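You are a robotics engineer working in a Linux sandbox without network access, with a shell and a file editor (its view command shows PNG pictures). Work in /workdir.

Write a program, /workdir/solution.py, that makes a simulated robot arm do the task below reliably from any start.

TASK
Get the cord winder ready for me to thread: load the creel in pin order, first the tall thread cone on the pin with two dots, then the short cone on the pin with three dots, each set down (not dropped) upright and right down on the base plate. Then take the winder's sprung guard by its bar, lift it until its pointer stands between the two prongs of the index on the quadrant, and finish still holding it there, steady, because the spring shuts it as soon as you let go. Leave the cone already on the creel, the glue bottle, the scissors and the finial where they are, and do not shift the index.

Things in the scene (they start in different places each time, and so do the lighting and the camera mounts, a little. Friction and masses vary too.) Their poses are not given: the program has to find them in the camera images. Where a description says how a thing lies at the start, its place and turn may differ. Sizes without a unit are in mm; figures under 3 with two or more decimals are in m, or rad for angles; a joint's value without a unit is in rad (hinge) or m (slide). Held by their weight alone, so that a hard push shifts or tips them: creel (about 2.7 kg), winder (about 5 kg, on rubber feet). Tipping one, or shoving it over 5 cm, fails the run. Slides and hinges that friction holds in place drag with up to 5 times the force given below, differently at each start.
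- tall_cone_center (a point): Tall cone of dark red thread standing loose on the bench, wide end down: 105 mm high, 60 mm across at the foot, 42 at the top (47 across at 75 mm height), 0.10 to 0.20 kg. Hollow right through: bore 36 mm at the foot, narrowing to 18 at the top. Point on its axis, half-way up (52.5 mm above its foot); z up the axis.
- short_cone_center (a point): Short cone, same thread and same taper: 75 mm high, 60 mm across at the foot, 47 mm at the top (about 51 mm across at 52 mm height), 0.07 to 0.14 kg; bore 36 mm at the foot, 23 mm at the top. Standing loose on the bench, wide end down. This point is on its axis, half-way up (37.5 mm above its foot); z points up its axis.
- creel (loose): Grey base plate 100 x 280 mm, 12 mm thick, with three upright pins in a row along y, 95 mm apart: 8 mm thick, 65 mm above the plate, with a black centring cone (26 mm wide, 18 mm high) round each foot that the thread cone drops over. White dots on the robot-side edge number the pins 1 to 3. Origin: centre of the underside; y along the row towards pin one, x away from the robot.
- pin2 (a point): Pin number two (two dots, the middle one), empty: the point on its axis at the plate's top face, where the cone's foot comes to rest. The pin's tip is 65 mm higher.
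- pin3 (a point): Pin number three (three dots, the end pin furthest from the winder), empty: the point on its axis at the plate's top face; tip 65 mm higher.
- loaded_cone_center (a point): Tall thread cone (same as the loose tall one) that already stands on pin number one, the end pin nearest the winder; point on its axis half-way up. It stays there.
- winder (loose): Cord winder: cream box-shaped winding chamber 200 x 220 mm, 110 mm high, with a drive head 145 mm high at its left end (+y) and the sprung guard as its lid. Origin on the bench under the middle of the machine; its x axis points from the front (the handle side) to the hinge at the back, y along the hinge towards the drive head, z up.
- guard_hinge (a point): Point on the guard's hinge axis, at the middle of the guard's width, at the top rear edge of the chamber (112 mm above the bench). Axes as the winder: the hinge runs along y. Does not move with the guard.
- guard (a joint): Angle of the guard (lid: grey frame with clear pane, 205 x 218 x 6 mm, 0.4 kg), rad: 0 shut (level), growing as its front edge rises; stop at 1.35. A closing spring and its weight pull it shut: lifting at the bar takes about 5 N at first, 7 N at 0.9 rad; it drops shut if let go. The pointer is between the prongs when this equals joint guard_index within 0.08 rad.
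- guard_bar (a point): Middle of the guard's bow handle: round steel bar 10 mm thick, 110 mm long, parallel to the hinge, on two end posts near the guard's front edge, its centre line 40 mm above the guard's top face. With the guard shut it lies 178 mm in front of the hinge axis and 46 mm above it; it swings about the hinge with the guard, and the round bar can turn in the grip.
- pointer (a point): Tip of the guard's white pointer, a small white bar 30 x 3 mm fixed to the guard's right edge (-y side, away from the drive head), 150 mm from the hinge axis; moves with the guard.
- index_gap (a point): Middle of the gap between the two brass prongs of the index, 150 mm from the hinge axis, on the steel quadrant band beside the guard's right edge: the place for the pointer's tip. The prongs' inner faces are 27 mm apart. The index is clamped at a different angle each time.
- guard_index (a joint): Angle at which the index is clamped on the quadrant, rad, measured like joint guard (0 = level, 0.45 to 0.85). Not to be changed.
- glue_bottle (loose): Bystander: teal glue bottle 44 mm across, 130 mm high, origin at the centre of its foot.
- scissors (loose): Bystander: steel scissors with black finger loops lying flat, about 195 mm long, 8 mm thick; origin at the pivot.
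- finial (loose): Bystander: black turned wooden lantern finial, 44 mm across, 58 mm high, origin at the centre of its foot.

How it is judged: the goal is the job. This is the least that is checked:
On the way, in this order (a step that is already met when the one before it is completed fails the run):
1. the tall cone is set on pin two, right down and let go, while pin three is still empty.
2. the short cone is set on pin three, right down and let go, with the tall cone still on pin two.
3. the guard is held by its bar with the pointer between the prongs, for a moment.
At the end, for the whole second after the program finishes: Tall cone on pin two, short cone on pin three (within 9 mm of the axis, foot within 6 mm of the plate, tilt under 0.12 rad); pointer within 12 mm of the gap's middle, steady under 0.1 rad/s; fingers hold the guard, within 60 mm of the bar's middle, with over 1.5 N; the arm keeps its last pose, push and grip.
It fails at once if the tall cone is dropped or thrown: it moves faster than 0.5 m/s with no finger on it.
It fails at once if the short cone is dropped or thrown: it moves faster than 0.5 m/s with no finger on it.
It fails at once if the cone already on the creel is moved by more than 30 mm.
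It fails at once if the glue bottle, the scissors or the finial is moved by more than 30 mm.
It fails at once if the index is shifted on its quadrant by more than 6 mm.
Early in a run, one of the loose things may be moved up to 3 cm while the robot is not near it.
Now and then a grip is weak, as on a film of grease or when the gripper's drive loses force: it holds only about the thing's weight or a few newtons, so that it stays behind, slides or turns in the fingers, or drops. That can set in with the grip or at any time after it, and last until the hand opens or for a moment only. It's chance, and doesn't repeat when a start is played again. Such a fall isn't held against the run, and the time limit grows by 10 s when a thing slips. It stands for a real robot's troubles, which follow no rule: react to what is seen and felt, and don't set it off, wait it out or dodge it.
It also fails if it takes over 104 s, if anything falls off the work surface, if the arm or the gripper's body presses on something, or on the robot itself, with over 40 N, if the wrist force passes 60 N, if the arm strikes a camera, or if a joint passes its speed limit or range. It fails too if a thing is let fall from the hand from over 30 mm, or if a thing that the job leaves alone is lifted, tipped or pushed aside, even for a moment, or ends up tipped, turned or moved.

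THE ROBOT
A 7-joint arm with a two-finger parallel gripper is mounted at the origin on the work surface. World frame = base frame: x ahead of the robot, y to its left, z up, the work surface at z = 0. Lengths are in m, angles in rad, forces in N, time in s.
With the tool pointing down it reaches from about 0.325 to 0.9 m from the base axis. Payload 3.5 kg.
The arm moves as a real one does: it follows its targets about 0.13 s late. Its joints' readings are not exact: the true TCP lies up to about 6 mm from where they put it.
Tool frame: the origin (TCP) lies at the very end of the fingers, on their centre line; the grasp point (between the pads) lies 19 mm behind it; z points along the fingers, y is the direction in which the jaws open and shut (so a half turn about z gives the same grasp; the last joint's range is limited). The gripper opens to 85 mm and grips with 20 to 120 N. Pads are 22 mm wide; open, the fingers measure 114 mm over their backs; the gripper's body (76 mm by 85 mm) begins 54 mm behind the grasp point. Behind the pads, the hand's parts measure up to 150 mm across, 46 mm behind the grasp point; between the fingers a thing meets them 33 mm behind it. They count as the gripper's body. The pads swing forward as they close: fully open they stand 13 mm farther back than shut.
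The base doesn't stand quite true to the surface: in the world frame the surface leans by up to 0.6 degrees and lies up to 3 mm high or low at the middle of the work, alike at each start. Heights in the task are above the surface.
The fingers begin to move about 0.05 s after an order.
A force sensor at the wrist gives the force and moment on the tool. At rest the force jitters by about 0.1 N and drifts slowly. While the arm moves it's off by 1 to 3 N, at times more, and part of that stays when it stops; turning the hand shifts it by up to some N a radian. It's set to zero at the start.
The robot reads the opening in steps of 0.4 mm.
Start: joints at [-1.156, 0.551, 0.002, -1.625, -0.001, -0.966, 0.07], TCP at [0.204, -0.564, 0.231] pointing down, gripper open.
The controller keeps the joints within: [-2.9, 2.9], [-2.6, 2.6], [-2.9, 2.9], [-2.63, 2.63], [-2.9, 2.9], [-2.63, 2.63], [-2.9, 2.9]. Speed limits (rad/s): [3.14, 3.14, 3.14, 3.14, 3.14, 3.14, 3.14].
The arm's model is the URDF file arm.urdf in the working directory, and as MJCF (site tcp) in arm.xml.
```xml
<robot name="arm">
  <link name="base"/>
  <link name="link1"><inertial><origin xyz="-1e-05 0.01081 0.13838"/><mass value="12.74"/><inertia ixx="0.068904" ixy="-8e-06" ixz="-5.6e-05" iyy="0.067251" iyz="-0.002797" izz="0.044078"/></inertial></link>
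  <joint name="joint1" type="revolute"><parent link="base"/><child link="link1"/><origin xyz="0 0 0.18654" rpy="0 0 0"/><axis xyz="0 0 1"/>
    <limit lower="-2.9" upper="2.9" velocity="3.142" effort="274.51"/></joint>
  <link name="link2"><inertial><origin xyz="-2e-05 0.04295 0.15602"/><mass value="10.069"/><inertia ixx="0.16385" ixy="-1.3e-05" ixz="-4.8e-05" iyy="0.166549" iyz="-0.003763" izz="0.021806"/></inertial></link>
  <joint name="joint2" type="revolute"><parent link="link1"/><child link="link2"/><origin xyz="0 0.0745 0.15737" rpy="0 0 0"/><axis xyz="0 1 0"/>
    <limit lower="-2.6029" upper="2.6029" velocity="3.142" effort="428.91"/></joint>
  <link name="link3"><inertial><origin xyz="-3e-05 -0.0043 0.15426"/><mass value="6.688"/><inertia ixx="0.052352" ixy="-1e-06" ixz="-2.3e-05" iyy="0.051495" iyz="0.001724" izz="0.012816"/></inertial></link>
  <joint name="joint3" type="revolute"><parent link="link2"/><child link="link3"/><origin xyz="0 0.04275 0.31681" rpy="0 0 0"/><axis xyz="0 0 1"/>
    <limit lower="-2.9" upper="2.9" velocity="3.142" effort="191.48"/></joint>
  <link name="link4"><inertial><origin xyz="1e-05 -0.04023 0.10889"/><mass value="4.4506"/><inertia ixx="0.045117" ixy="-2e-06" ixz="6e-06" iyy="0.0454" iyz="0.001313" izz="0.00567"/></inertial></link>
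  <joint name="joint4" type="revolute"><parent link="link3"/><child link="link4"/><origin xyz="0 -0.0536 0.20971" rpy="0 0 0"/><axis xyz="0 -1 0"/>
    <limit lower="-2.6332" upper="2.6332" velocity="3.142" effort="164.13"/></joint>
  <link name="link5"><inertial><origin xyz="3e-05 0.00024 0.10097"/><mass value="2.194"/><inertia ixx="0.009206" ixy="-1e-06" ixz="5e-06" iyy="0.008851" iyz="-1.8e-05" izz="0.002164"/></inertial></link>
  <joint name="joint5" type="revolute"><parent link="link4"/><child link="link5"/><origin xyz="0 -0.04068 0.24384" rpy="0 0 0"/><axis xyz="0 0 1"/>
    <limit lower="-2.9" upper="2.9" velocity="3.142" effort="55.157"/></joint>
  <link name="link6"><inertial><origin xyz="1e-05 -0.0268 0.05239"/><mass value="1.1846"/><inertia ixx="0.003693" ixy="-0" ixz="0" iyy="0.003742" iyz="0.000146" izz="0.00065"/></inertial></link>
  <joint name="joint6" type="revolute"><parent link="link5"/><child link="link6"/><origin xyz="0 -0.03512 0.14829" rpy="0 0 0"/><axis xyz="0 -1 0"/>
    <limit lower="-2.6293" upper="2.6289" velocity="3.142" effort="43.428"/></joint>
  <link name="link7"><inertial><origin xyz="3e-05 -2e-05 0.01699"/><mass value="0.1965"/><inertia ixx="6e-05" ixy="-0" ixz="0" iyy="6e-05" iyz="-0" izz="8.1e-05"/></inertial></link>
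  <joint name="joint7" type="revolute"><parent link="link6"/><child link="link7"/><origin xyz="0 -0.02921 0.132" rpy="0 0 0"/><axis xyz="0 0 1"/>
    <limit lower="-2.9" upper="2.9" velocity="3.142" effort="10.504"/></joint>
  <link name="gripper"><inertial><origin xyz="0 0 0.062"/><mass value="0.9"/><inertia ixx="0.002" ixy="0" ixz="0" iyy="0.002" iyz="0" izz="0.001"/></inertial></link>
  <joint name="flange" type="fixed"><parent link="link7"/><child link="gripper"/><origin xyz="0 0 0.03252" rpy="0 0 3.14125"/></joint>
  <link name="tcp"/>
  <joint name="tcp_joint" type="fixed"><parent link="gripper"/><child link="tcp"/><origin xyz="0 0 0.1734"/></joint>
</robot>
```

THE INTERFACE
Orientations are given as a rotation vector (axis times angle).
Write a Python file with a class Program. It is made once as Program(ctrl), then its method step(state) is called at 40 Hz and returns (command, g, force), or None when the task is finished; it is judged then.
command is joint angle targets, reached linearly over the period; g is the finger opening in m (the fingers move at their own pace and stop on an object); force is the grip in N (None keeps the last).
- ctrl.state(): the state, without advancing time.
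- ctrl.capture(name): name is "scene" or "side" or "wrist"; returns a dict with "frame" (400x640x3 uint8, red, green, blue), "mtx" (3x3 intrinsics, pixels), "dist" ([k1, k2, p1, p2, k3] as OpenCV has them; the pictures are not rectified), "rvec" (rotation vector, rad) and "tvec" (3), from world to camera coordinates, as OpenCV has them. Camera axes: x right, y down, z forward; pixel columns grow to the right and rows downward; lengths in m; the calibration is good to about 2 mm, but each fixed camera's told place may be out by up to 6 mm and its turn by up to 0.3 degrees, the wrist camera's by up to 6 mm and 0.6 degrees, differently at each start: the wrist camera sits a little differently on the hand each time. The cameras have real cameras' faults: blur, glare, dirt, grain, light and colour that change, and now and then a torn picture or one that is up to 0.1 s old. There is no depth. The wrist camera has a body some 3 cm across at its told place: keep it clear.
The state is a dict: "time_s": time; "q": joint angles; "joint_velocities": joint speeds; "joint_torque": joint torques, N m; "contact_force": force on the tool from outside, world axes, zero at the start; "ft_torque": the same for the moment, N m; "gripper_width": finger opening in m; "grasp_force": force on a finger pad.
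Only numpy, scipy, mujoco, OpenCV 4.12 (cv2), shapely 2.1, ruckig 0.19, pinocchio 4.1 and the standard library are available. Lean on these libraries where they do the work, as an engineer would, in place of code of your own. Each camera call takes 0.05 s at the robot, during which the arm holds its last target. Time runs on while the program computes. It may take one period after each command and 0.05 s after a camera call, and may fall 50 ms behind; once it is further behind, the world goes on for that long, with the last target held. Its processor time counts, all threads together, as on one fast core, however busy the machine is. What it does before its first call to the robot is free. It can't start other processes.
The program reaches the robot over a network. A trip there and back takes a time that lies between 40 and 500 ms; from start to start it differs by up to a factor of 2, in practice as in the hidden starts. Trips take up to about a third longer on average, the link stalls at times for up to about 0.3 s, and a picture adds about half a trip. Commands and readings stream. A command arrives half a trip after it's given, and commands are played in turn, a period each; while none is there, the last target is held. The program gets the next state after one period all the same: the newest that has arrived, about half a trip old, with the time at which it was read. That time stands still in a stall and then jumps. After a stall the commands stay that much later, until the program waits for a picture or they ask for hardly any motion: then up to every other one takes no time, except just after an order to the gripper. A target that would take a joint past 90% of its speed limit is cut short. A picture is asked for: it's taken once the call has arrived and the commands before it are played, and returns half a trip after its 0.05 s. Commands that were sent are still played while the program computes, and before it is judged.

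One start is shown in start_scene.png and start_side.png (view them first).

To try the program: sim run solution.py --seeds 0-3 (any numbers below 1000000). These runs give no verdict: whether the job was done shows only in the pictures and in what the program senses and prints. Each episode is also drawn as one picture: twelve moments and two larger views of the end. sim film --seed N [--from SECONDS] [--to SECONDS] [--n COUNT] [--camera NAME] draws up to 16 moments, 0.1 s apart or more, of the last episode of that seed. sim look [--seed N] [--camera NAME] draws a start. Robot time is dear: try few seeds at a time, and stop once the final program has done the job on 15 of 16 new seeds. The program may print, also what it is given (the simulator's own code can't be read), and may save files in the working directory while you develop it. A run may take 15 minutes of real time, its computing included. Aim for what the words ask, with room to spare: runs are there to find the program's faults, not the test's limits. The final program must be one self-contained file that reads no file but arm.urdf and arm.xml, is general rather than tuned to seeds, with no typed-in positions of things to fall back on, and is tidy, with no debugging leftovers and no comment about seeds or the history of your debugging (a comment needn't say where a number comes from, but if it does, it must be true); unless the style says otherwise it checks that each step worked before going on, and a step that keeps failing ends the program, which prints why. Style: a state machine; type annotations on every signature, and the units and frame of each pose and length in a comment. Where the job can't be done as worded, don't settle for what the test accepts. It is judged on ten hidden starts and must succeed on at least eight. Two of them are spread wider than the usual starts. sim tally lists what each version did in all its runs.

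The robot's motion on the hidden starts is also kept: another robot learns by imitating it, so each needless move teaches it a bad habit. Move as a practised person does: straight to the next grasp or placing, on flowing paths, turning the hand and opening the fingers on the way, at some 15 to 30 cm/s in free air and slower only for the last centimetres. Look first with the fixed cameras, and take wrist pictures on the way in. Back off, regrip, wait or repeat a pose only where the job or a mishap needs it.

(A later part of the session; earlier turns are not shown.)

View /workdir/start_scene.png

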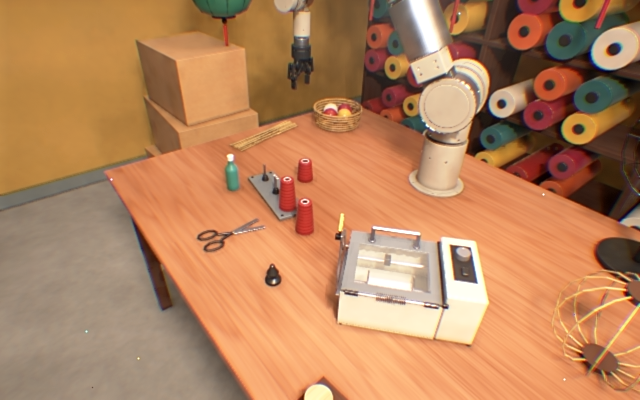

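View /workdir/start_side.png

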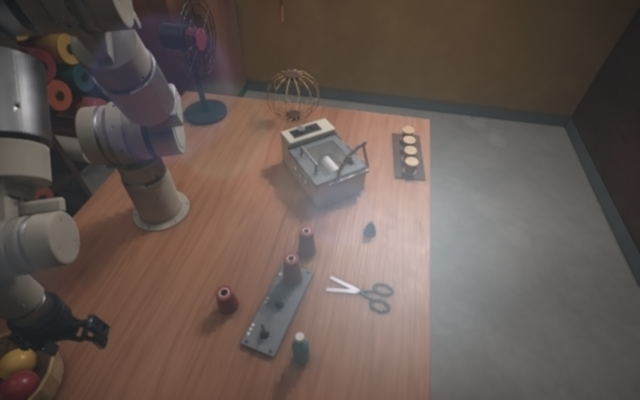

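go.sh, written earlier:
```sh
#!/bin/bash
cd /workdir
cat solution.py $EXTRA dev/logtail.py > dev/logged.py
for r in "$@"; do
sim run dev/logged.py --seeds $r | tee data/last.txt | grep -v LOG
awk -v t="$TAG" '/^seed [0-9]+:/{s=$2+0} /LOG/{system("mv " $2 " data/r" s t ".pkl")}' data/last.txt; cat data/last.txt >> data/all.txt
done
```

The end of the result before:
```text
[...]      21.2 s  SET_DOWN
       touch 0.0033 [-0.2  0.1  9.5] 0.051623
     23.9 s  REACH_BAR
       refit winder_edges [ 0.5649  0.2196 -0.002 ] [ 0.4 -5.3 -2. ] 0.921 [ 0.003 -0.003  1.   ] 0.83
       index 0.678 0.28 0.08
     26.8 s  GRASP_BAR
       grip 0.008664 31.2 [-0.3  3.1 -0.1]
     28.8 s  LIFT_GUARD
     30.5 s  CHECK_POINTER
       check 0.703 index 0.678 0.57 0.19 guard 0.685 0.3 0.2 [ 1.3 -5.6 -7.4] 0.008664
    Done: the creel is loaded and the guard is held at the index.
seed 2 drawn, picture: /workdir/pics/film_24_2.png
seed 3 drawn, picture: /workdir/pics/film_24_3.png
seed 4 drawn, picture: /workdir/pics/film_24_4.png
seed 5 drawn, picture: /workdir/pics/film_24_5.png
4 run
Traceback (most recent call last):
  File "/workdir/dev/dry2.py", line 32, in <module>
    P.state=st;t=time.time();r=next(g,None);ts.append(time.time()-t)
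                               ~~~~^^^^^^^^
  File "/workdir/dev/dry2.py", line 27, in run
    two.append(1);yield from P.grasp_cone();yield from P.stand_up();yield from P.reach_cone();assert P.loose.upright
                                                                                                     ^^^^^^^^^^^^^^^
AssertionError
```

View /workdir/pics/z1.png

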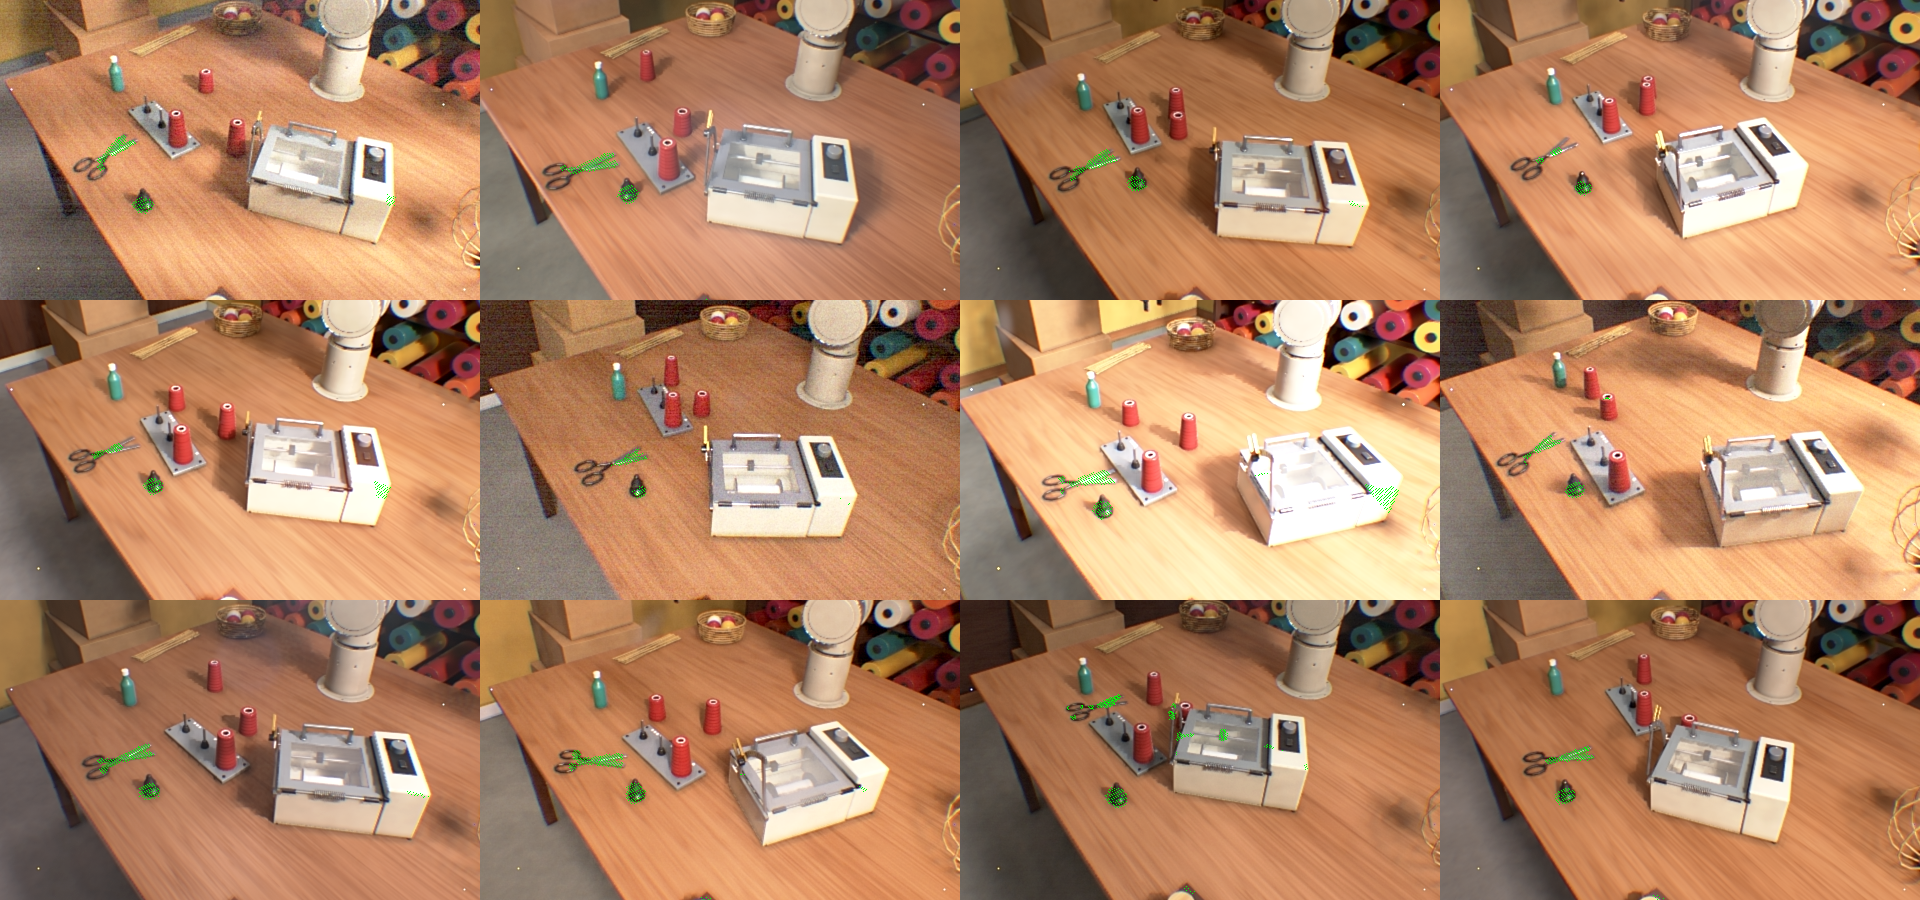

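```bash
cd /workdir; sim film --seed 5 --from 4.6 --to 7.6 --n 16 --camera wrist;  python -c "
import sys;sys.path.insert(0,'dev')
from show import *
trace(5,6.1,7.5);print();trace(2,5.7,7.5,3);print();trace(2,13.1,14.3)"
```

View /workdir/pics/part_4_5.png

```text
picture: /workdir/pics/part_4_5.png
6.12 [ 406.8 -375.4   63.4] [ 406.9 -375.6   63.6] [ 0.9  0.2 -0.2] 0.0 62.1 0.0
6.17 [ 406.8 -375.4   63.4] [ 406.9 -375.6   63.6] [ 0.9 -0.1 -0. ] 0.0 54.9 0.0
6.22 [ 406.8 -375.4   63.4] [ 406.8 -375.6   63.7] [ 0.8  1.9 13.4] 0.0 47.3 14.7
6.28 [ 406.8 -375.4   63.4] [ 407.3 -376.    64.2] [0.9 0.2 0.6] 0.0 46.6 30.7
6.33 [ 406.8 -375.4   63.6] [ 407.3 -376.1   64.1] [ 0.4 -0.2  6. ] 0.0 46.6 31.4
6.38 [ 406.8 -375.4   64.4] [ 407.2 -376.1   64.1] [ 1.  -0.2  4.1] 0.0 46.6 31.2
6.43 [ 406.9 -375.4   66.8] [ 407.3 -376.    64. ] [0.9 0.  5.2] 0.0 46.2 30.5
6.48 [ 406.9 -375.3   71.3] [ 407.2 -376.    64. ] [ 1.1 -0.2  1.7] 0.0 46.6 18.7
6.53 [ 407.  -375.2   78. ] [ 407.2 -375.9   63.9] [ 1.3 -0.1  2.3] 0.0 46.9 12.6
6.58 [ 407.4 -374.9   87. ] [ 407.2 -375.9   63.9] [ 1.3 -0.2  1.5] 0.0 46.9 12.0
6.62 [ 408.  -374.2   98.2] [ 407.2 -375.9   63.9] [ 1.5 -0.2  2.3] 0.0 46.9 11.7
6.67 [ 409.2 -373.1  110.9] [ 407.2 -375.9   63.9] [ 1.6 -0.3  2. ] 0.0 46.9 11.7
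6.72 [ 411.1 -371.2  124.5] [ 407.1 -375.8   64. ] [ 1.6 -0.9  1.4] 0.0 46.9 11.5
6.77 [ 413.7 -368.6  137.9] [ 406.6 -375.3   64.5] [ 1.  -0.9 -0. ] 0.0 46.9 10.2
6.83 [ 417.3 -365.1  151. ] [ 405.2 -374.2   67.2] [ 0.5 -0.3 -1.4] 0.0 46.9 3.4
6.88 [ 422.  -360.5  163.1] [ 404.8 -373.9   72.1] [ 1.3  1.  -1.7] 0.0 45.8 5.4
6.92 [ 427.7 -354.8  173.7] [ 405.1 -374.1   79.6] [ 0.2 -0.1 -1.3] 0.0 44.4 9.4
6.97 [ 434.6 -348.1  182.4] [ 406.  -374.2   89.2] [ 0.3 -0.2 -0.6] 0.0 42.6 11.3
7.03 [ 442.5 -340.3  189. ] [ 406.9 -373.4  101.7] [ 1.5 -0.6 -0.4] 0.0 40.8 11.7
7.06 [ 451.3 -331.7  193.4] [ 407.4 -372.9  107.6] [-0.9  0.3  0.4] 0.0 38.3 0.0
7.11 [ 457.4 -325.4  196.1] [ 409.3 -371.5  120.4] [-0.8 -0.9 -0.5] 0.0 30.3 0.0
7.16 [ 460.1 -322.7  197.3] [ 412.1 -369.4  133.9] [-1.1 -0.7  0.5] 0.0 22.4 0.0
7.23 [ 460.1 -322.7  197.3] [ 417.8 -364.6  153.5] [ 0.3 -0.9  0.9] 0.0 10.5 0.0
7.28 [ 460.1 -322.7  197.3] [ 422.9 -360.1  165.5] [ 0.2 -0.7  1.2] 0.0 2.2 0.0
7.33 [ 460.1 -322.7  197.3] [ 427.9 -355.4  174.3] [ 0.1 -0.6  1.7] 0.0 0.0 0.0
7.38 [ 460.1 -322.7  197.3] [ 436.2 -347.7  184.3] [ 1.2 -1.7  0.9] 85.0 0.0 0.0
7.43 [ 460.1 -322.7  197.3] [ 444.1 -339.9  190.7] [ 0.9 -0.6  1.6] 85.0 0.0 0.0
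7.47 [ 460.1 -322.7  197.3] [ 450.6 -333.5  194.4] [2.8 0.5 0.7] 85.0 0.0 0.0

5.78 [ 465.7 -149.9   61.4] [ 466.6 -150.5   62.1] [ 0.6 -0.5  3.5] 0.0 47.3 30.5
5.85 [ 465.7 -149.9   61.8] [ 466.6 -150.5   62.1] [-0.2 -0.2  8.2] 0.0 47.3 31.0
5.92 [ 465.8 -149.9   64.8] [ 466.5 -150.4   62.1] [-0.1 -0.3  6.9] 0.0 47.3 30.8
5.99 [ 465.9 -149.9   72.4] [ 466.5 -150.5   62.1] [ 0.1 -0.1  5.9] 0.0 47.3 30.7
6.07 [ 466.4 -150.1   85. ] [ 466.5 -150.5   62.1] [-0.  -0.2  5.9] 0.0 47.3 30.7
6.15 [ 467.8 -150.7  102.4] [ 466.4 -150.4   62.3] [ 0.9 -0.3 -1.8] 0.0 47.3 30.9
6.19 [ 470.9 -151.8  122.5] [ 465.2 -150.    62.8] [-0.2 -0.2 -2.7] 0.0 47.3 30.9
6.29 [ 476.1 -153.8  142.7] [ 463.4 -149.7   69.6] [ 0.2 -0.7 -3.4] 0.0 47.3 30.9
6.36 [ 484.1 -156.8  161.6] [ 464.2 -149.8   79.5] [-0.9  0.9 -3.4] 0.0 47.3 30.9
6.45 [ 495.3 -161.1  177.3] [ 466.2 -150.4   99. ] [ 0.5 -0.1 -2. ] 0.0 47.3 30.9
6.51 [ 509.4 -166.4  188.4] [ 468.5 -151.1  114. ] [-0.2 -0.5 -1.9] 0.0 47.3 30.9
6.59 [ 526.2 -172.8  194.6] [ 474.1 -153.1  136.7] [-0.5 -1.  -2.4] 0.0 47.3 30.9
6.67 [ 545.  -179.9  196. ] [ 482.7 -156.2  158.3] [-1.9 -0.1 -2.4] 0.0 45.5 36.5
6.75 [ 564.5 -187.3  195.4] [ 493.5 -160.3  174.9] [ 0.8  0.5 -1. ] 0.0 45.5 36.5
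6.79 [ 583.4 -194.4  193.7] [ 500.7 -163.   182.4] [ 0.4  0.8 -1.1] 0.0 45.5 36.5
6.88 [ 598.  -199.9  190.8] [ 517.6 -169.3  193.2] [ 0.1 -0.4  1.3] 0.0 45.5 36.5
6.97 [ 607.6 -203.6  187.1] [ 539.1 -177.4  197.9] [ 0.1 -0.4 -1. ] 0.0 45.5 36.5
7.03 [ 613.2 -205.7  182.9] [ 555.5 -183.6  197.6] [-0.2  0.6 -1.4] 0.0 45.5 36.5
7.11 [ 615.4 -206.5  179.1] [ 574.1 -190.7  195.7] [ 1.5 -0.  -0.5] 0.0 45.5 36.5
7.19 [ 615.9 -206.7  176.7] [ 591.5 -197.4  191.8] [ 1.5 -0.6 -1.7] 0.0 45.5 36.5
7.27 [ 616.  -206.7  176. ] [ 602.3 -201.6  187.7] [ 0.8 -1.5 -0.5] 0.0 45.5 36.5
7.34 [ 616.  -206.7  176. ] [ 609.1 -204.2  183.4] [-0.2 -0.2 -2.2] 0.0 45.5 36.5
7.42 [ 616.  -206.7  176. ] [ 612.2 -205.4  179.6] [ 0.7 -0.9 -2.2] 0.0 45.5 36.5
7.49 [ 616.  -206.7  176. ] [ 613.  -205.8  177.3] [-0.1 -0.2 -2.3] 0.0 45.5 36.5

13.11 [528.4 -48.9  32.3] [528.6 -48.6  32.3] [ 0.4 -0.2 -0.1] 0.0 61.0 0.0
13.14 [528.4 -48.9  32.3] [528.6 -48.6  32.4] [ 0.2 -0.2 -0. ] 0.0 56.0 0.0
13.20 [528.4 -48.9  32.3] [529.3 -48.7  32.9] [ 2.2 -0.4  0. ] 0.0 51.6 31.2
13.25 [528.4 -48.9  32.3] [529.1 -48.7  32.8] [-0.8  0.2  7.9] 0.0 51.6 32.1
13.31 [528.4 -48.9  32.7] [529.1 -48.7  32.9] [-0.1  0.2  3. ] 0.0 51.6 31.5
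13.35 [528.4 -48.9  34.2] [529.1 -48.6  32.9] [-0.3 -0.3  5.7] 0.0 51.6 31.9
13.39 [528.4 -48.9  37.6] [529.  -48.7  32.9] [-0.1  0.3  4.6] 0.0 50.9 35.9
13.46 [528.4 -49.   43.2] [529.  -48.6  32.9] [-0.5 -0.2  5.2] 0.0 50.9 36.0
13.49 [528.5 -49.3  51.1] [529.  -48.6  32.9] [-0.4  0.1  4.8] 0.0 50.9 36.0
13.56 [528.6 -49.9  61.2] [529.  -48.6  32.9] [-0.5 -0.1  4.7] 0.0 50.9 36.0
13.60 [528.9 -51.   73.3] [529.  -48.6  33. ] [ 0.3 -0.6  2.1] 0.0 50.9 35.3
13.63 [529.2 -52.8  86.5] [528.7 -48.6  33.5] [ 1.3 -0.3  1.6] 0.0 50.9 33.2
13.70 [529.8 -55.4 100.2] [527.7 -48.5  36.7] [ 1.1 -0.6  0.8] 0.0 50.5 30.7
13.74 [530.5 -58.8 113.8] [526.9 -48.5  40.5] [ 0.8 -0.8 -0.1] 0.0 49.8 30.7
13.80 [531.5 -63.3 127. ] [526.7 -48.6  48.8] [ 0.5 -0.3  1. ] 0.0 48.4 30.6
13.85 [532.7 -68.8 139.8] [527.1 -49.2  58.5] [ 1.  -0.4  0.4] 0.0 46.9 30.4
13.91 [534.1 -75.6 152. ] [527.7 -50.4  72. ] [0.4 0.8 1.7] 0.0 44.8 30.1
13.95 [535.  -80.6 160.4] [528.1 -51.8  82.7] [0.  0.7 0.2] 0.0 39.0 0.0
14.00 [535.3 -82.7 164.1] [528.7 -54.3  96.1] [-1.  -0.7 -0.1] 0.0 31.0 0.0
14.06 [535.3 -82.7 164.1] [529.9 -58.1 112.1] [0.3 0.  0.7] 0.0 21.7 0.0
14.10 [535.3 -82.7 164.1] [530.8 -61.6 123.3] [ 1.4 -0.1 -0.1] 0.0 15.2 0.0
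14.16 [535.3 -82.7 164.1] [532.4 -67.8 138.5] [ 1.7 -0.   2. ] 0.0 5.8 0.0
14.19 [535.3 -82.7 164.1] [533.5 -71.9 146.5] [-0.4 -0.5  1.9] 85.0 1.1 0.0
14.25 [535.3 -82.7 164.1] [535.5 -78.2 157.8] [ 0.2 -1.1  1.6] 85.0 0.0 0.0
14.28 [535.3 -82.7 164.1] [536.2 -80.5 161.9] [ 0.3 -0.8  1.4] 85.0 0.0 0.0
```

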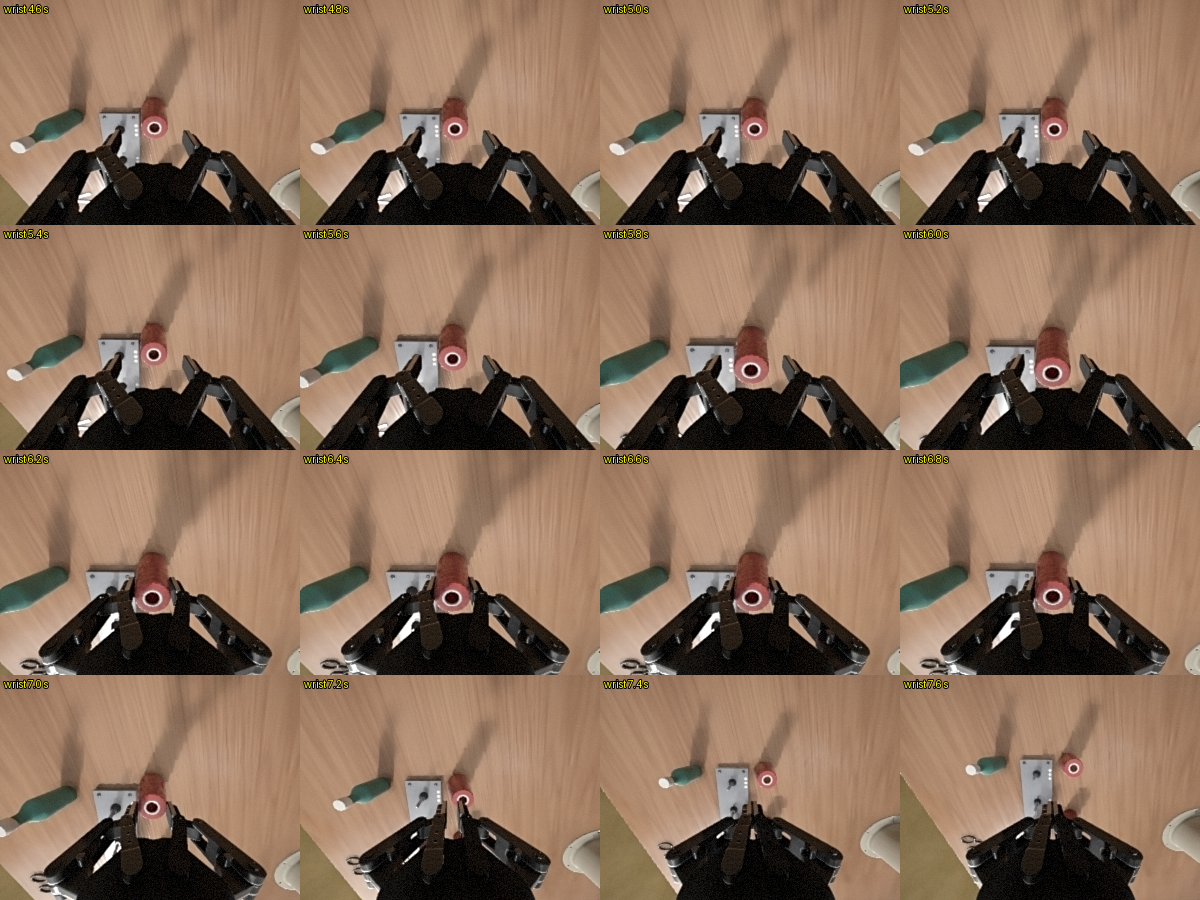

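```bash
cd /workdir; cat > dev/h.py <<'E'
import sys;sys.path.insert(0,'dev')
from show import *
for n in sys.argv[1:]:
    log,sh=load(n);g=None;prev=1
    for i,(st,r) in enumerate(log):
        if r[1]==0 and prev>0: g=arm.tool(r[0]).p;i0=i
        if r[1]>0 and prev==0 and .04<st['gripper_width']:
            t=arm.tool(st['q']).p;pk=max(s['contact_force'][2] for s,_ in log[i-10:i+25])
            print(n,g*1e3,(t-g)[:2]*1e3,'dz',round((t[2]-g[2]-.012)*1e3,1),'peak',round(pk,1))
        prev=r[1]
E
python dev/h.py 0 1 2 3 4 5 7
```

View /workdir/pics/film_24_3.png

```text
0 [526.1045  54.7546  61.6831] [ 106.1321 -233.6283] dz -1.5 peak 19.8
0 [ 388.0141 -271.4193   33.4809] [240.989   -0.6587] dz -2.5 peak 17.5
1 [ 427.3683 -420.1603   61.7047] [230.8049 364.909 ] dz -0.6 peak 16.4
1 [525.494  -89.2954  32.7627] [120.0244 -59.5051] dz -1.1 peak 15.7
2 [ 465.7467 -149.8992   61.403 ] [139.535  -65.9272] dz 4.2 peak 3.8
2 [527.5979 -45.806   29.3384] [  56.9242 -259.1093] dz -0.6 peak 3.6
3 [497.9805 -48.9689  59.7193] [153.284  -80.5209] dz -1.7 peak 11.3
3 [ 532.7663 -266.5666   31.5837] [98.5501 44.2495] dz 0.1 peak 12.1
4 [ 432.0832 -168.352    61.2213] [137.0773 -78.8769] dz -1.3 peak 9.2
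4 [ 370.2422 -235.8551   34.4128] [ 179.7778 -104.2991] dz -2.1 peak 24.2
5 [ 401.5352 -351.5621   61.9463] [123.796  100.5275] dz -0.6 peak 14.7
5 [ 432.7845 -165.13     32.9908] [  70.5525 -176.3538] dz -0.7 peak 30.5
7 [ 356.772  -287.9771   62.4869] [229.3153 238.719 ] dz -1.1 peak 17.1
7 [456.4818 -25.0777  32.6224] [ 128.5418 -118.4019] dz -1.4 peak 28.9
```

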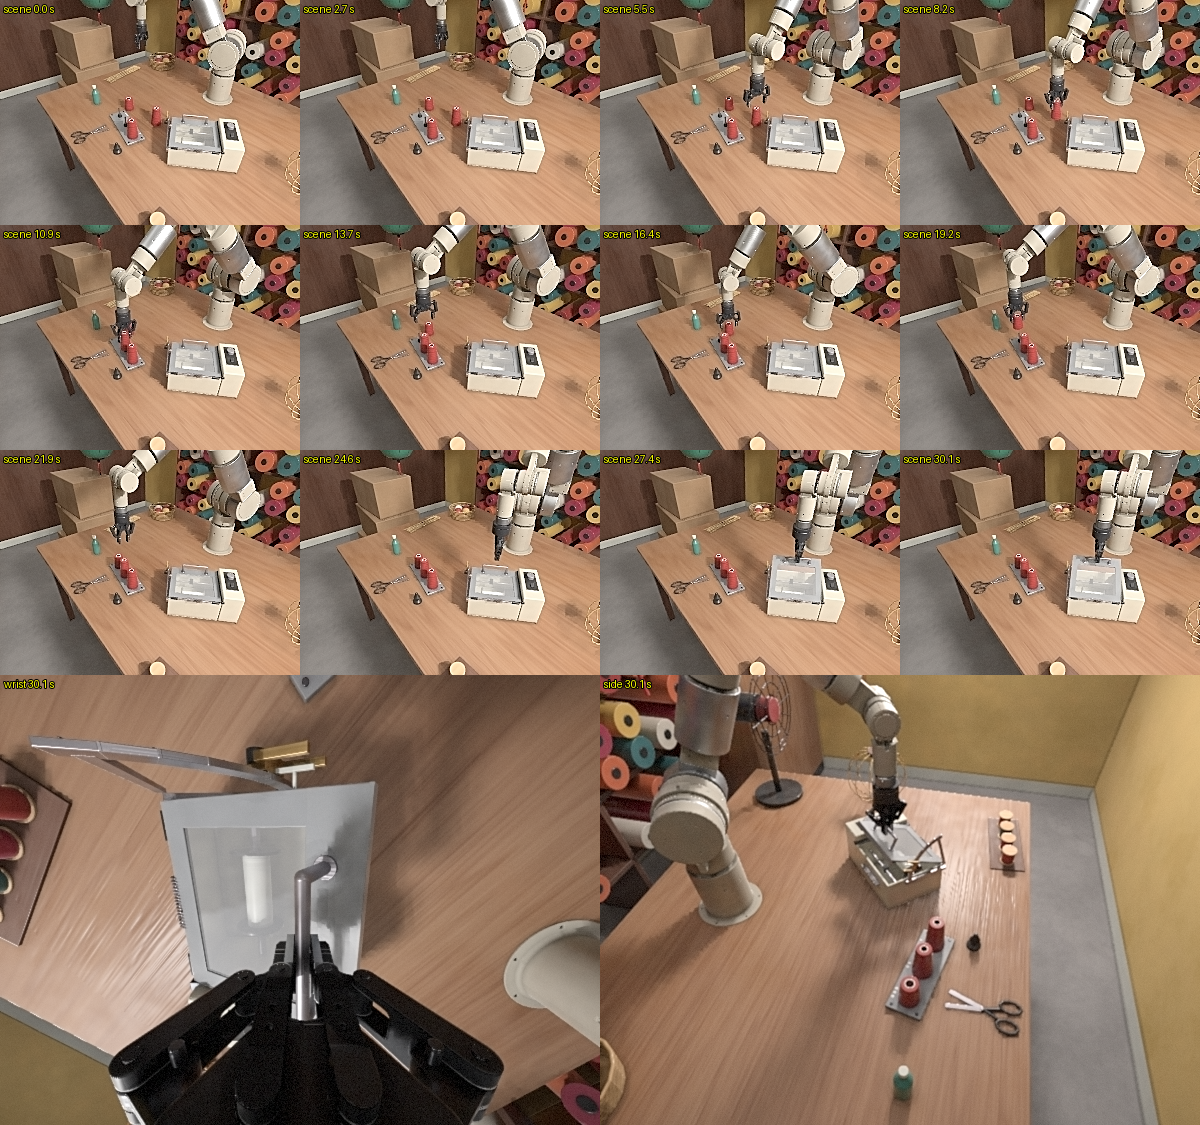

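```bash
cd /workdir; cat > dev/g.py <<'E'
import sys;sys.path.insert(0,'dev')
from t7 import *
def m2(eye):
    b=BAR/MM
    return np.concatenate([placed(np.concatenate([GUARD,POINTER]),swung(0.).inverse()),
      flanks(b-(0,50,0),b,5,5,eye,3),flanks(b+(0,-55,-36),b+(0,-55,-6),5,5,eye,1.5),circle((-178,-55,6.5),9,16),
      *(polyline((x,-124,1.5),(x,-121,1.5),step=.5) for x in (-165,-135)),*(polyline((x,-120,1.5),(x,-110,1.5),step=1) for x in (-151.5,-148.5))])
ims=[]
for n in sys.argv[1:]:
    log,sh=load(n);v=views(n,-3);W=Pose(*sh[-1][3]['winder'])
    tool=v.hand[0];b=W.to_local(tool.p+UP*PAD_BACK)-HINGE;kin=np.arccos(-b[0]/.18385)-.253;pol=np.arctan2(b[2],-b[0])-.253
    A=pol+span(.12,.01);print(n,'kin',round(kin,3),'polar',round(pol,3))
    for m in (guard_edges,m2):
        s=angle_scores(v,m,W,A);print('  ',round(A[s.argmax()],3),(s*100).round().astype(int))
    ims.append(draw(v,[(m2,W@swung(A[s.argmax()]))],(W@swung(pol)).to_parent([-.15,-.06,0]),160,200,4))
cv2.imwrite('pics/z1.png',np.hstack(ims[:3])[...,::-1])
E
python dev/g.py 3 4 0 1 2 5 7
```

View /workdir/pics/z1.png

```text
3 kin 0.461 polar 0.462
   0.452 [17 19 20 22 23 24 26 26 25 26 28 28 28 27 25 22 19 15 14 12  9  7  6  4  2]
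   0.462 [ 9 10 12 13 13 14 16 18 19 20 23 26 29 24 19 17 15 11  9  7  7  5  4  4  3]
4 kin 0.712 polar 0.721
   0.711 [15 18 21 23 24 24 23 22 22 25 30 31 29 25 19 16 14 14 14 12 11  8  7  6  5]
   0.711 [ 8  8  8 11 13 14 15 16 19 21 27 32 27 20 14 11  8  9  8  8  7  7  9  8  6]
0 kin 0.421 polar 0.429
   0.409 [22 22 23 24 23 24 26 28 31 32 33 32 29 26 24 22 20 16 14 13 11  9  7  7  7]
   0.419 [11 12 14 14 16 20 24 24 25 29 31 34 30 21 19 19 17 14 11 10  9  5  4  5  5]
1 kin 0.722 polar 0.729
   0.719 [13 15 17 19 21 20 19 16 17 22 27 29 28 23 18 14 13 12 12 11 10  9  8  6  4]
   0.729 [ 9  9  9 10 13 15 15 16 15 17 21 30 30 22 17 13  9 11 11  7  7  7  6  5  3]
2 kin 0.607 polar 0.609
   0.609 [17 20 22 23 24 24 25 25 25 26 28 30 31 29 25 20 15 14 12 12 11 11  9  9  7]
   0.599 [ 7  8  9 11 13 13 14 18 22 24 27 30 30 24 19 18 14 10  7  7  9 10 10  9  6]
5 kin 0.686 polar 0.69
   0.69 [16 18 19 20 20 20 19 19 19 22 26 29 30 27 21 19 16 13 12 12 10  6  4  3  4]
   0.69 [ 7  9 10 10 13 13 14 14 16 20 24 30 32 25 19 15 11  9  9  9  7  6  4  3  5]
7 kin 0.543 polar 0.545
   0.535 [17 19 19 19 19 19 20 21 22 25 27 29 28 26 21 18 15 14 13 11  8  7  7  5  5]
   0.545 [ 6  7  7  9 11 11 13 15 18 17 22 26 29 21 15 13 10  6  6  6  6  7  8  6  4]
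```

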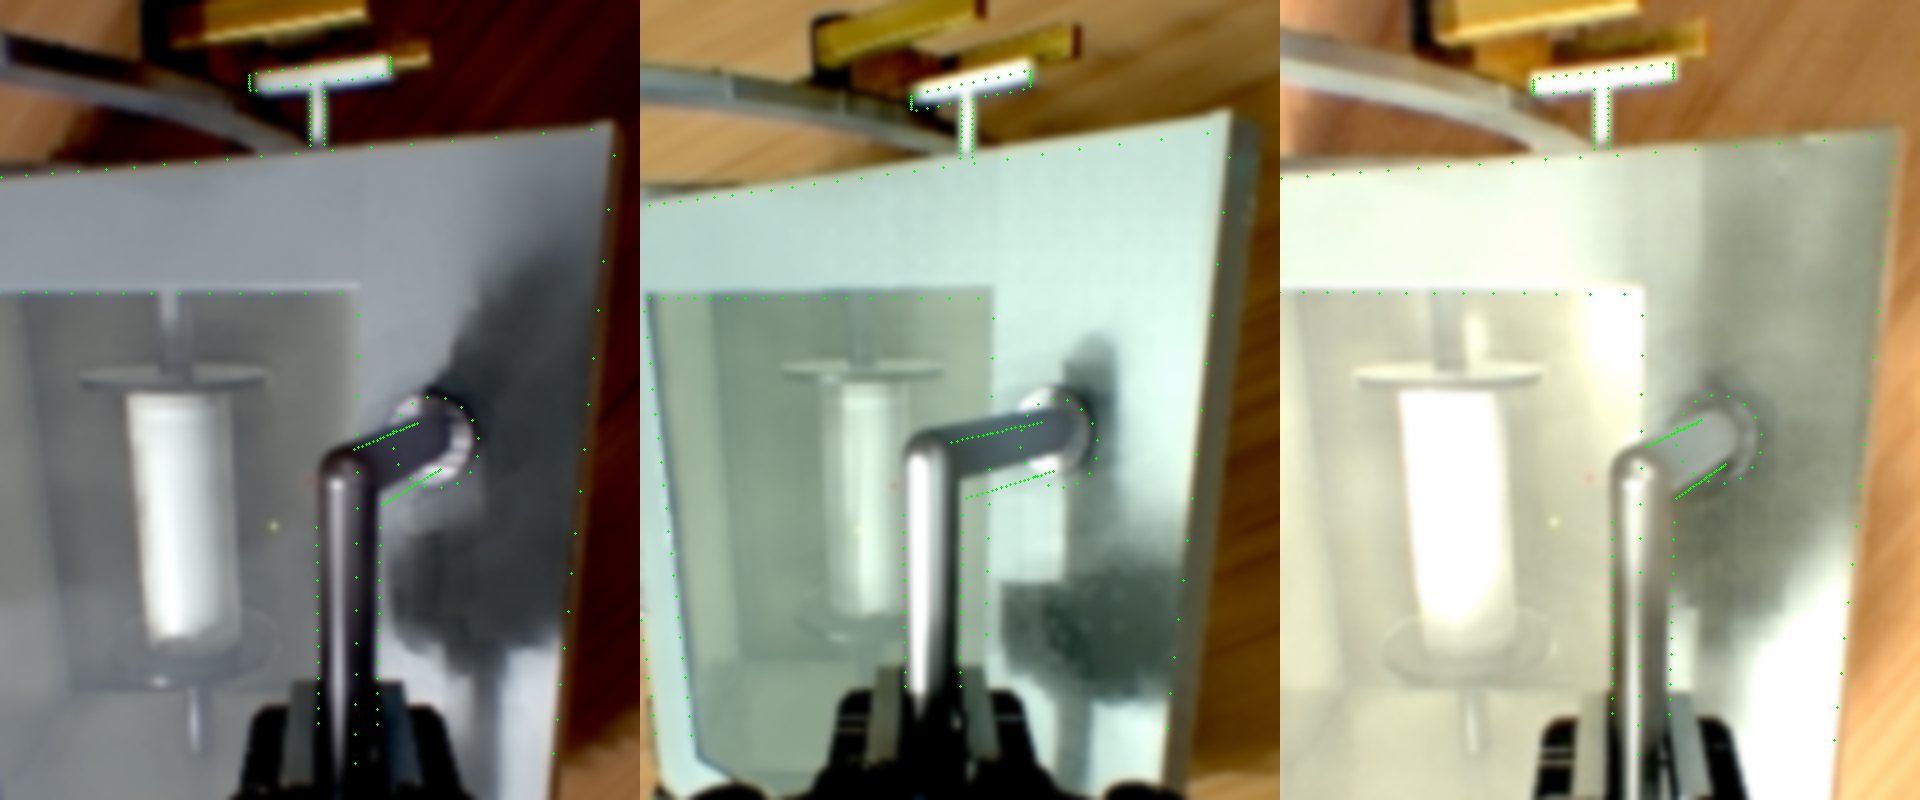

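```bash
cd /workdir; python - <<'E'
import sys;sys.path.insert(0,'dev');from ed import Ed
e=Ed()
e.between('def guard_edges','def bottle_edges','''def guard_edges(eye: Array) -> Array:
    """The guard's frame, bar and pointer, in the frame swung(guard angle)."""
    bar = BAR / MM
    return np.concatenate([
        placed(np.concatenate([GUARD, POINTER]), swung(0.0).inverse()),
        flanks(bar - (0, 50, 0), bar, 5, 5, eye, 3),
        *(polyline((x, -124, 1.5), (x, -121, 1.5), step=0.5) for x in (-165, -135)),     # its ends
        *(polyline((x, -120, 1.5), (x, -110, 1.5), step=1) for x in (-151.5, -148.5))])  # its stem


''')
e.r("    doubt: Sequence[float]\n\n    @property\n    def balls","    doubt: Sequence[float]\n    checked: bool = False   # seen again since the first look\n\n    @property\n    def balls")
e.r("            self.pose = pose\n        return share >= least","            self.pose, self.checked = pose, True\n        return share >= least")
e.r('''

@dataclass
class Scene:''','''
    def follow(self, first: View, now: View) -> None:
        """Shift by as much as it has moved between two pictures of one fixed camera."""
        doubt = (*ROUGH[:5], self.doubt[5])
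        (was, _), (pose, share) = (refound(v, self.model, self.pose, doubt) for v in (first, now))
        print("   neighbour", ((pose.p - was.p) * 1e3).round(1), round(share, 2))  # DEV
        if share > 0.45 and np.linalg.norm(pose.p - was.p) > 0.006:
            self.pose = Pose(self.pose.p + pose.p - was.p, pose.r @ was.r.T @ self.pose.r)
        self.checked = True


@dataclass
class Scene:''')
e.between("    def check_neighbours","    def refit_held",'''    def check_neighbours(self, wrist: View, tool: Pose, opening: float) -> None:
        """Look again at whatever would be in the way of the hand at tool, had it been moved."""
        fixed = None
        for thing in self.scene.things():
            if thing.checked or clearance([tool], hand_boxes(opening), thing.balls)[0] > 0.035:
                continue
            if not (wrist.shows(thing.model, thing.pose) and thing.refit(wrist, 0.55)):
                fixed = fixed or View(self.ctrl.capture("scene"))
                thing.follow(self.first_look, fixed)

''')
e.r("self.check_neighbours(view, grasp, opening, [loose])","self.check_neighbours(view, grasp, opening)")
e.r("self.check_neighbours(view, down, opening, [self.scene.creel, *self.scene.cones.values()])","self.check_neighbours(view, down, opening)")
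e.r("        self.scene = find_scene(self.fixed_views())\n","        views = self.fixed_views()\n        self.scene, self.first_look = find_scene(views), views[0]\n")
e.r("        self.scene: Scene | None = None\n","        self.scene: Scene | None = None\n        self.first_look: View | None = None  # the scene camera's picture at the start\n")
e.r("        self.back_off = 0.0              # m the","        self.pick_height: float | None = None  # m, of the TCP when that cone stood on the bench\n        self.back_off = 0.0              # m the")
e.r("        self.held = grasp.inverse() @ loose.pose\n","        self.held = grasp.inverse() @ loose.pose\n        self.pick_height = grasp.p[2] if loose.pose.p[2] < self.scene.creel.pose.p[2] + 0.006 else None\n")
e.r("        self.grip_width = self.width\n        doubt =","        self.grip_width = self.width\n        if shifted:\n            self.pick_height = None\n        doubt =")
e.r('''        miss = yield from self.lower(seat, PIN_TOP - PLATE_TOP + 0.008)''','''        if self.pick_height is not None and abs(self.pick_height + PLATE_TOP - seat.p[2]) < 0.006:
            # The bench that the cone stood on tells the plate's height better than a picture.
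            seat = Pose(np.r_[seat.p[:2], self.pick_height + PLATE_TOP - 0.0008], seat.r)
        miss = yield from self.lower(seat, PIN_TOP - PLATE_TOP + 0.008)''')
e.r('''        self.believe(rest)
        return Step.REACH_CONE''','''        self.believe(rest)
        if self.loose.upright:
            return Step.REACH_CONE
        return self.failed(f"the {self.cone.name} had to be laid in the open", Step.REACH_CONE)''')
e.w()
e=Ed('dev/dry2.py');e.r(";assert P.loose.upright",";two.append(P.loose.upright)");e.w()
E
cat > dev/lay.py <<'E'


_P0 = Program
class Program(_P0):
    """dev only: lays a cone on its side first, then hands over to the recovery"""
    laid = False
    def reach_cone(self):
        which = SHORT if self.scene.winder.pose.yaw > 0.74 else TALL
        if self.laid or self.cone is not which:
            return (yield from super().reach_cone())
        self.laid = True
        yield from super().reach_cone()
        foot = self.loose.pose.p; b = np.arctan2(foot[1], foot[0]); obs = self.scene.obstacles(but=self.loose)
        best = None
        for az in b + np.array([-1.5, -1.2, -.9, 1.5, 1.2, .9]):
            h = np.array([np.cos(az), np.sin(az), 0]); ax = np.cross(UP, h)
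            for yaw in (az, az + np.pi):
                R = turn(ax * .8) @ pointing_down(yaw)
                g = Pose(foot + UP * (self.cone.height * MM - .02) + R[:, 2] * .015, R)
                c = self.room_at(g) + .05 * np.isfinite(self.effort(self.path_to(backed(g, .08), .085)))
                if best is None or c > best[0]: best = c, g, ax
        _, g, ax = best
        yield from self.reach(backed(g, .08), .085)
        yield from self.move_in(g, .04)
        yield from self.close_fingers(60., .03, .07)
        self.held = g.inverse() @ self.loose.pose
        old = self.loose.pose
        R = turn(-ax * (np.pi / 2 + .0855)); axis = R @ UP
        for spot in sorted(bench_points(.04), key=lambda p: np.linalg.norm(p - foot)):
          if KDTree(obs[:, :2]).query(spot[:2])[0] < .1 or not .42 < np.linalg.norm(spot) < .62: continue
          for sw in (0.6, -.6, 0, 1.2, -1.2):
            r = turn(UP * sw) @ R @ g.r
            seat = Pose(self.cone.lying(self.scene.floor(spot), np.arctan2(axis[1], axis[0]) + sw).p - r @ self.held.p, r)
            above = Pose(seat.p + UP * .06, r)
            if self.room_at(seat) > .02 and self.effort(self.carry_path(above) + curve(above, [], seat)) < 3: break
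          else: continue
          break
        yield from self.carry_to(above)
        yield from self.lower(seat, .025)
        print('LAID', (seat @ self.held).p.round(3), (seat @ self.held).r[:, 2].round(2))
        yield from self.release()
        yield from self.follow(curve(self.target, [], backed(self.target, .08)), .15)
        yield from self.follow(curve(self.target, [self.target.p + UP * .1], Pose((self.target.p + self.pin) / 2 * (1, 1, 0) + UP * .2, pointing_down(-1.6))))
        return Step.FIND_CONE
E
export OMP_NUM_THREADS=1 OPENBLAS_NUM_THREADS=1;python dev/dry2.py -1 | grep -E -v " ok \[(1, np.True_)?\]" | cut -c1-150; EXTRA=dev/lay.py TAG=lay dev/go.sh 1-1 4-4 7-7
```

```text
3 [ 0.46 -0.09  0.  ] -0.3 ok [1, np.False_] 542 q3,q5 [0.3 0.3] end [-0.3 -0.3] v 1.4 clear 9 cpu 0.3
5 [ 0.29 -0.4   0.  ] 0.0 the arm cannot reach [ 0.32  -0.42   0.111] [] 267 q3,q5 [1.  0.9] end [0.9 0.9] v 1.5 clear 41 cpu 0.1
59 60
seed 1: ran (58.58 s, 1.84 s of it while the program computed)
  peaks (forces smoothed over 0.04 s; joint_speed as a share of its limit): {'wrist_N': 18.04, 'joint_speed': 0.45}
  printed:
      0.0 s  SURVEY
       mount [0.0018 0.004  0.0032] 0.72
       survey 0.79 0.67 [[0.99, 1.2], [0.6, 0.52]] [ 0.434 -0.423  0.   ] [ 0.53 -0.09  0.  ] [ 0.665 -0.054  0.   ] [0.548 0.236 0.   ] 0.66
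      0.0 s  REACH_CONE
       refit edges [ 0.4275 -0.4206 -0.0019] [-6.5  2.4 -1.9] 0.0 [0. 0. 1.] 0.65
       grip 0.04332 59.7 [-1.1  0.9  4.1]
       touch -0.0045 [ 3.2 -1.4 14.1] 0.04332
    LAID [0.151 0.577 0.03 ] [ 0.94 -0.33 -0.09]
     20.9 s  FIND_CONE
       moved 0
       moved 0
       fallen [0.152 0.575 0.03 ] [ 0.96 -0.26 -0.09] 0.68
     22.1 s  REACH_CONE
       refit edges [0.1456 0.5756 0.0292] [-6.9  1.1 -0.8] 2.863 [ 0.956 -0.278 -0.092] 0.8
     25.5 s  GRASP_CONE
       grip 0.045847 60.6 [ 3.2 -0.6  6.2]
     27.4 s  STAND_UP
       held [-2.1 -0.8 -1.3] [0.033 0.008 0.999] 0.79 0.0
       touch 0.0024 [-1.7  2.3  6.3] 0.045847
     31.1 s  REACH_CONE
       refit edges [ 0.2271  0.5435 -0.0007] [-2.9  3.5 -0.7] 0.0 [0. 0. 1.] 0.77
     33.0 s  GRASP_CONE
       grip 0.047291 31.8 [-0.1  0.6  6.7]
     34.7 s  CARRY
       held [-0.4 -0.1  0.3] [0.001 0.007 1.   ] 0.86 0.0
       refit creel_edges [ 0.6579 -0.0556 -0.0028] [-7.2 -1.3 -2.8] -0.114 [ 0.002 -0.002  1.   ] 0.91
     38.8 s  SET_DOWN
       touch -0.0045 [-2.   0.9 11.8] 0.047291
     42.9 s  REACH_CONE
       refit edges [ 0.5254 -0.0885 -0.0027] [-4.6  1.5 -2.7] 0.0 [0. 0. 1.] 0.64
     44.5 s  GRASP_CONE
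       grip 0.051262 31.1 [-1.1  0.6  0.8]
     46.1 s  CARRY
       held [-0.3  0.3 -0.1] [0.013 0.    1.   ] 0.71 0.0
       refit creel [ 0.6567 -0.0544 -0.0032] [-1.2  1.1 -0.5] -0.119 [ 0.002 -0.002  1.   ] 0.93
     47.8 s  SET_DOWN
       touch -0.0004 [-1.2  0.6  4.4] 0.051262
     49.9 s  REACH_BAR
       refit winder_edges [ 5.438e-01  2.352e-01 -5.000e-04] [-4.7 -1.  -0.5] 0.67 [0.005 0.    1.   ] 0.77
       index 0.75 0.2 0.09
     52.4 s  GRASP_BAR
       grip 0.008664 31.2 [0.6 0.9 0.4]
     54.2 s  LIFT_GUARD
     56.0 s  CHECK_POINTER
       check 0.775 index 0.756 0.57 0.25 guard 0.751 0.3 0.13 [-2.4 -6.3 -4.4] 0.008664
    Done: the creel is loaded and the guard is held at the index.
seed 1 drawn, picture: /workdir/pics/film_25_1.png
1 run
seed 4: stopped at 25.72 s: the force at the wrist passed 60 N (25.72 s, 1.51 s of it while the program computed)
  peaks (forces smoothed over 0.04 s; joint_speed as a share of its limit): {'wrist_N': 60.19, 'joint_speed': 0.45}
  printed:
      0.0 s  SURVEY
       mount [-0.0003  0.0001 -0.0014] 0.66
       survey 0.76 0.61 [[0.88, 0.7], [0.46, 0.47]] [ 0.428 -0.174  0.   ] [ 0.365 -0.243  0.   ] [ 0.566 -0.254  0.   ] [0.551 0.233 0.   ] 1.16
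      0.0 s  REACH_CONE
       refit edges [ 0.4321 -0.1684 -0.0033] [ 4.1  5.6 -3.3] 0.0 [0. 0. 1.] 0.78
      4.9 s  GRASP_CONE
       grip 0.047291 31.0 [0.8 0.8 7.9]
      6.9 s  CARRY
       held [-1.3 -0.3  0.4] [ 0.018 -0.001  1.   ] 0.97 0.0
       refit creel_edges [ 0.5676 -0.2477 -0.0049] [ 1.3  6.1 -4.9] -0.186 [ 0.003 -0.003  1.   ] 0.95
      8.6 s  SET_DOWN
       touch -0.0005 [-0.1  1.   4.2] 0.047291
     11.1 s  REACH_CONE
       refit edges [ 0.3703 -0.2357 -0.001 ] [ 5.3  7.3 -1. ] 0.0 [0. 0. 1.] 0.82
       grip 0.050179 60.9 [ 0.3 -1.5  7.4]
       touch 0.0113 [ 8.3 -5.8 36.6] 0.050179
    LAID [0.163 0.565 0.025] [ 0.99 -0.12 -0.09]
seed 4 drawn, picture: /workdir/pics/film_26_4.png
1 run
seed 7: stopped at 56.22 s: the force at the wrist passed 60 N (56.22 s, 3.1 s of it while the program computed)
  peaks (forces smoothed over 0.04 s; joint_speed as a share of its limit): {'wrist_N': 60.03, 'joint_speed': 0.45}
  printed:
      0.0 s  SURVEY
       mount [-0.0008  0.0016  0.0037] 0.72
       survey 0.79 0.61 [[0.97, 1.15], [0.55, 0.64]] [ 0.353 -0.291  0.   ] [ 0.428 -0.033  0.   ] [ 0.584 -0.046  0.   ] [0.473 0.283 0.   ] 0.72
      0.0 s  REACH_CONE
       refit edges [ 0.357  -0.2882 -0.0017] [ 4.   2.8 -1.7] 0.0 [0. 0. 1.] 0.74
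       grip 0.045486 60.4 [-2.4 -1.1  6.3]
       touch 0.0049 [5.3 0.3 8.4] 0.045125
    LAID [0.149 0.572 0.03 ] [ 0.97 -0.23 -0.09]
     20.8 s  FIND_CONE
       moved 0
       moved 0
       fallen [ 0.47  -0.048  0.   ] [0. 0. 1.] 0.52
     22.4 s  REACH_CONE
       refit edges [ 0.4672 -0.0346 -0.0055] [-2.8 13.4 -5.5] 0.0 [0. 0. 1.] 0.7
       neighbour [23.   8.3  0. ] 0.79
     26.3 s  GRASP_CONE
       grip 0.046208 31.5 [-0.4  0.6 11.8]
     28.7 s  CARRY
       held [-0.8 17.7  0.6] [ 0.004 -0.004  1.   ] 0.88 0.0
       refit creel_edges [ 0.5847 -0.0495 -0.0043] [ 0.6 -3.1 -4.3] 0.009 [0.008 0.001 1.   ] 0.87
     30.4 s  SET_DOWN
       touch 0.0 [-0.4  1.6  8. ] 0.046208
     32.9 s  REACH_CONE
       refit edges [0.4183 0.0199 0.    ] [-32.6  44.6   0. ] 0.0 [0. 0. 1.] 0.28
             the short cone is not where it was seen
     34.5 s  FIND_CONE
       refit edges [ 4.936e-01 -3.240e-02  3.000e-04] [42.7 -7.7  0.3] 0.0 [0. 0. 1.] 0.19
       moved 0
       moved 0
       fallen [0.16  0.546 0.026] [ 1.    0.   -0.09] 0.48
     37.3 s  REACH_CONE
       refit edges [0.1787 0.5484 0.0246] [19.   2.4 -1.1] 2.959 [ 0.975 -0.19  -0.112] 0.49
       neighbour [-0.3 -1.5  0. ] 0.56
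     43.6 s  GRASP_CONE
       grip 0.045486 57.3 [ 2.5 -2.8  9.1]
     46.1 s  STAND_UP
       touch 0.0004 [ 1.  -0.5  6.1] 0.045125
             the short cone had to be laid in the open
     49.1 s  REACH_CONE
       refit edges [0.1902 0.521  0.0282] [-4.9 -5.6  2.5] -2.794 [ 0.945  0.316 -0.091] 0.51
     50.3 s  GRASP_CONE
       grip 0.04693 55.8 [ 1.3 -0.8  5. ]
     52.3 s  STAND_UP
       held [21.7  3.9 -5. ] [-0.042 -0.148  0.988] 0.82 0.0
seed 7 drawn, picture: /workdir/pics/film_27_7.png
1 run
```

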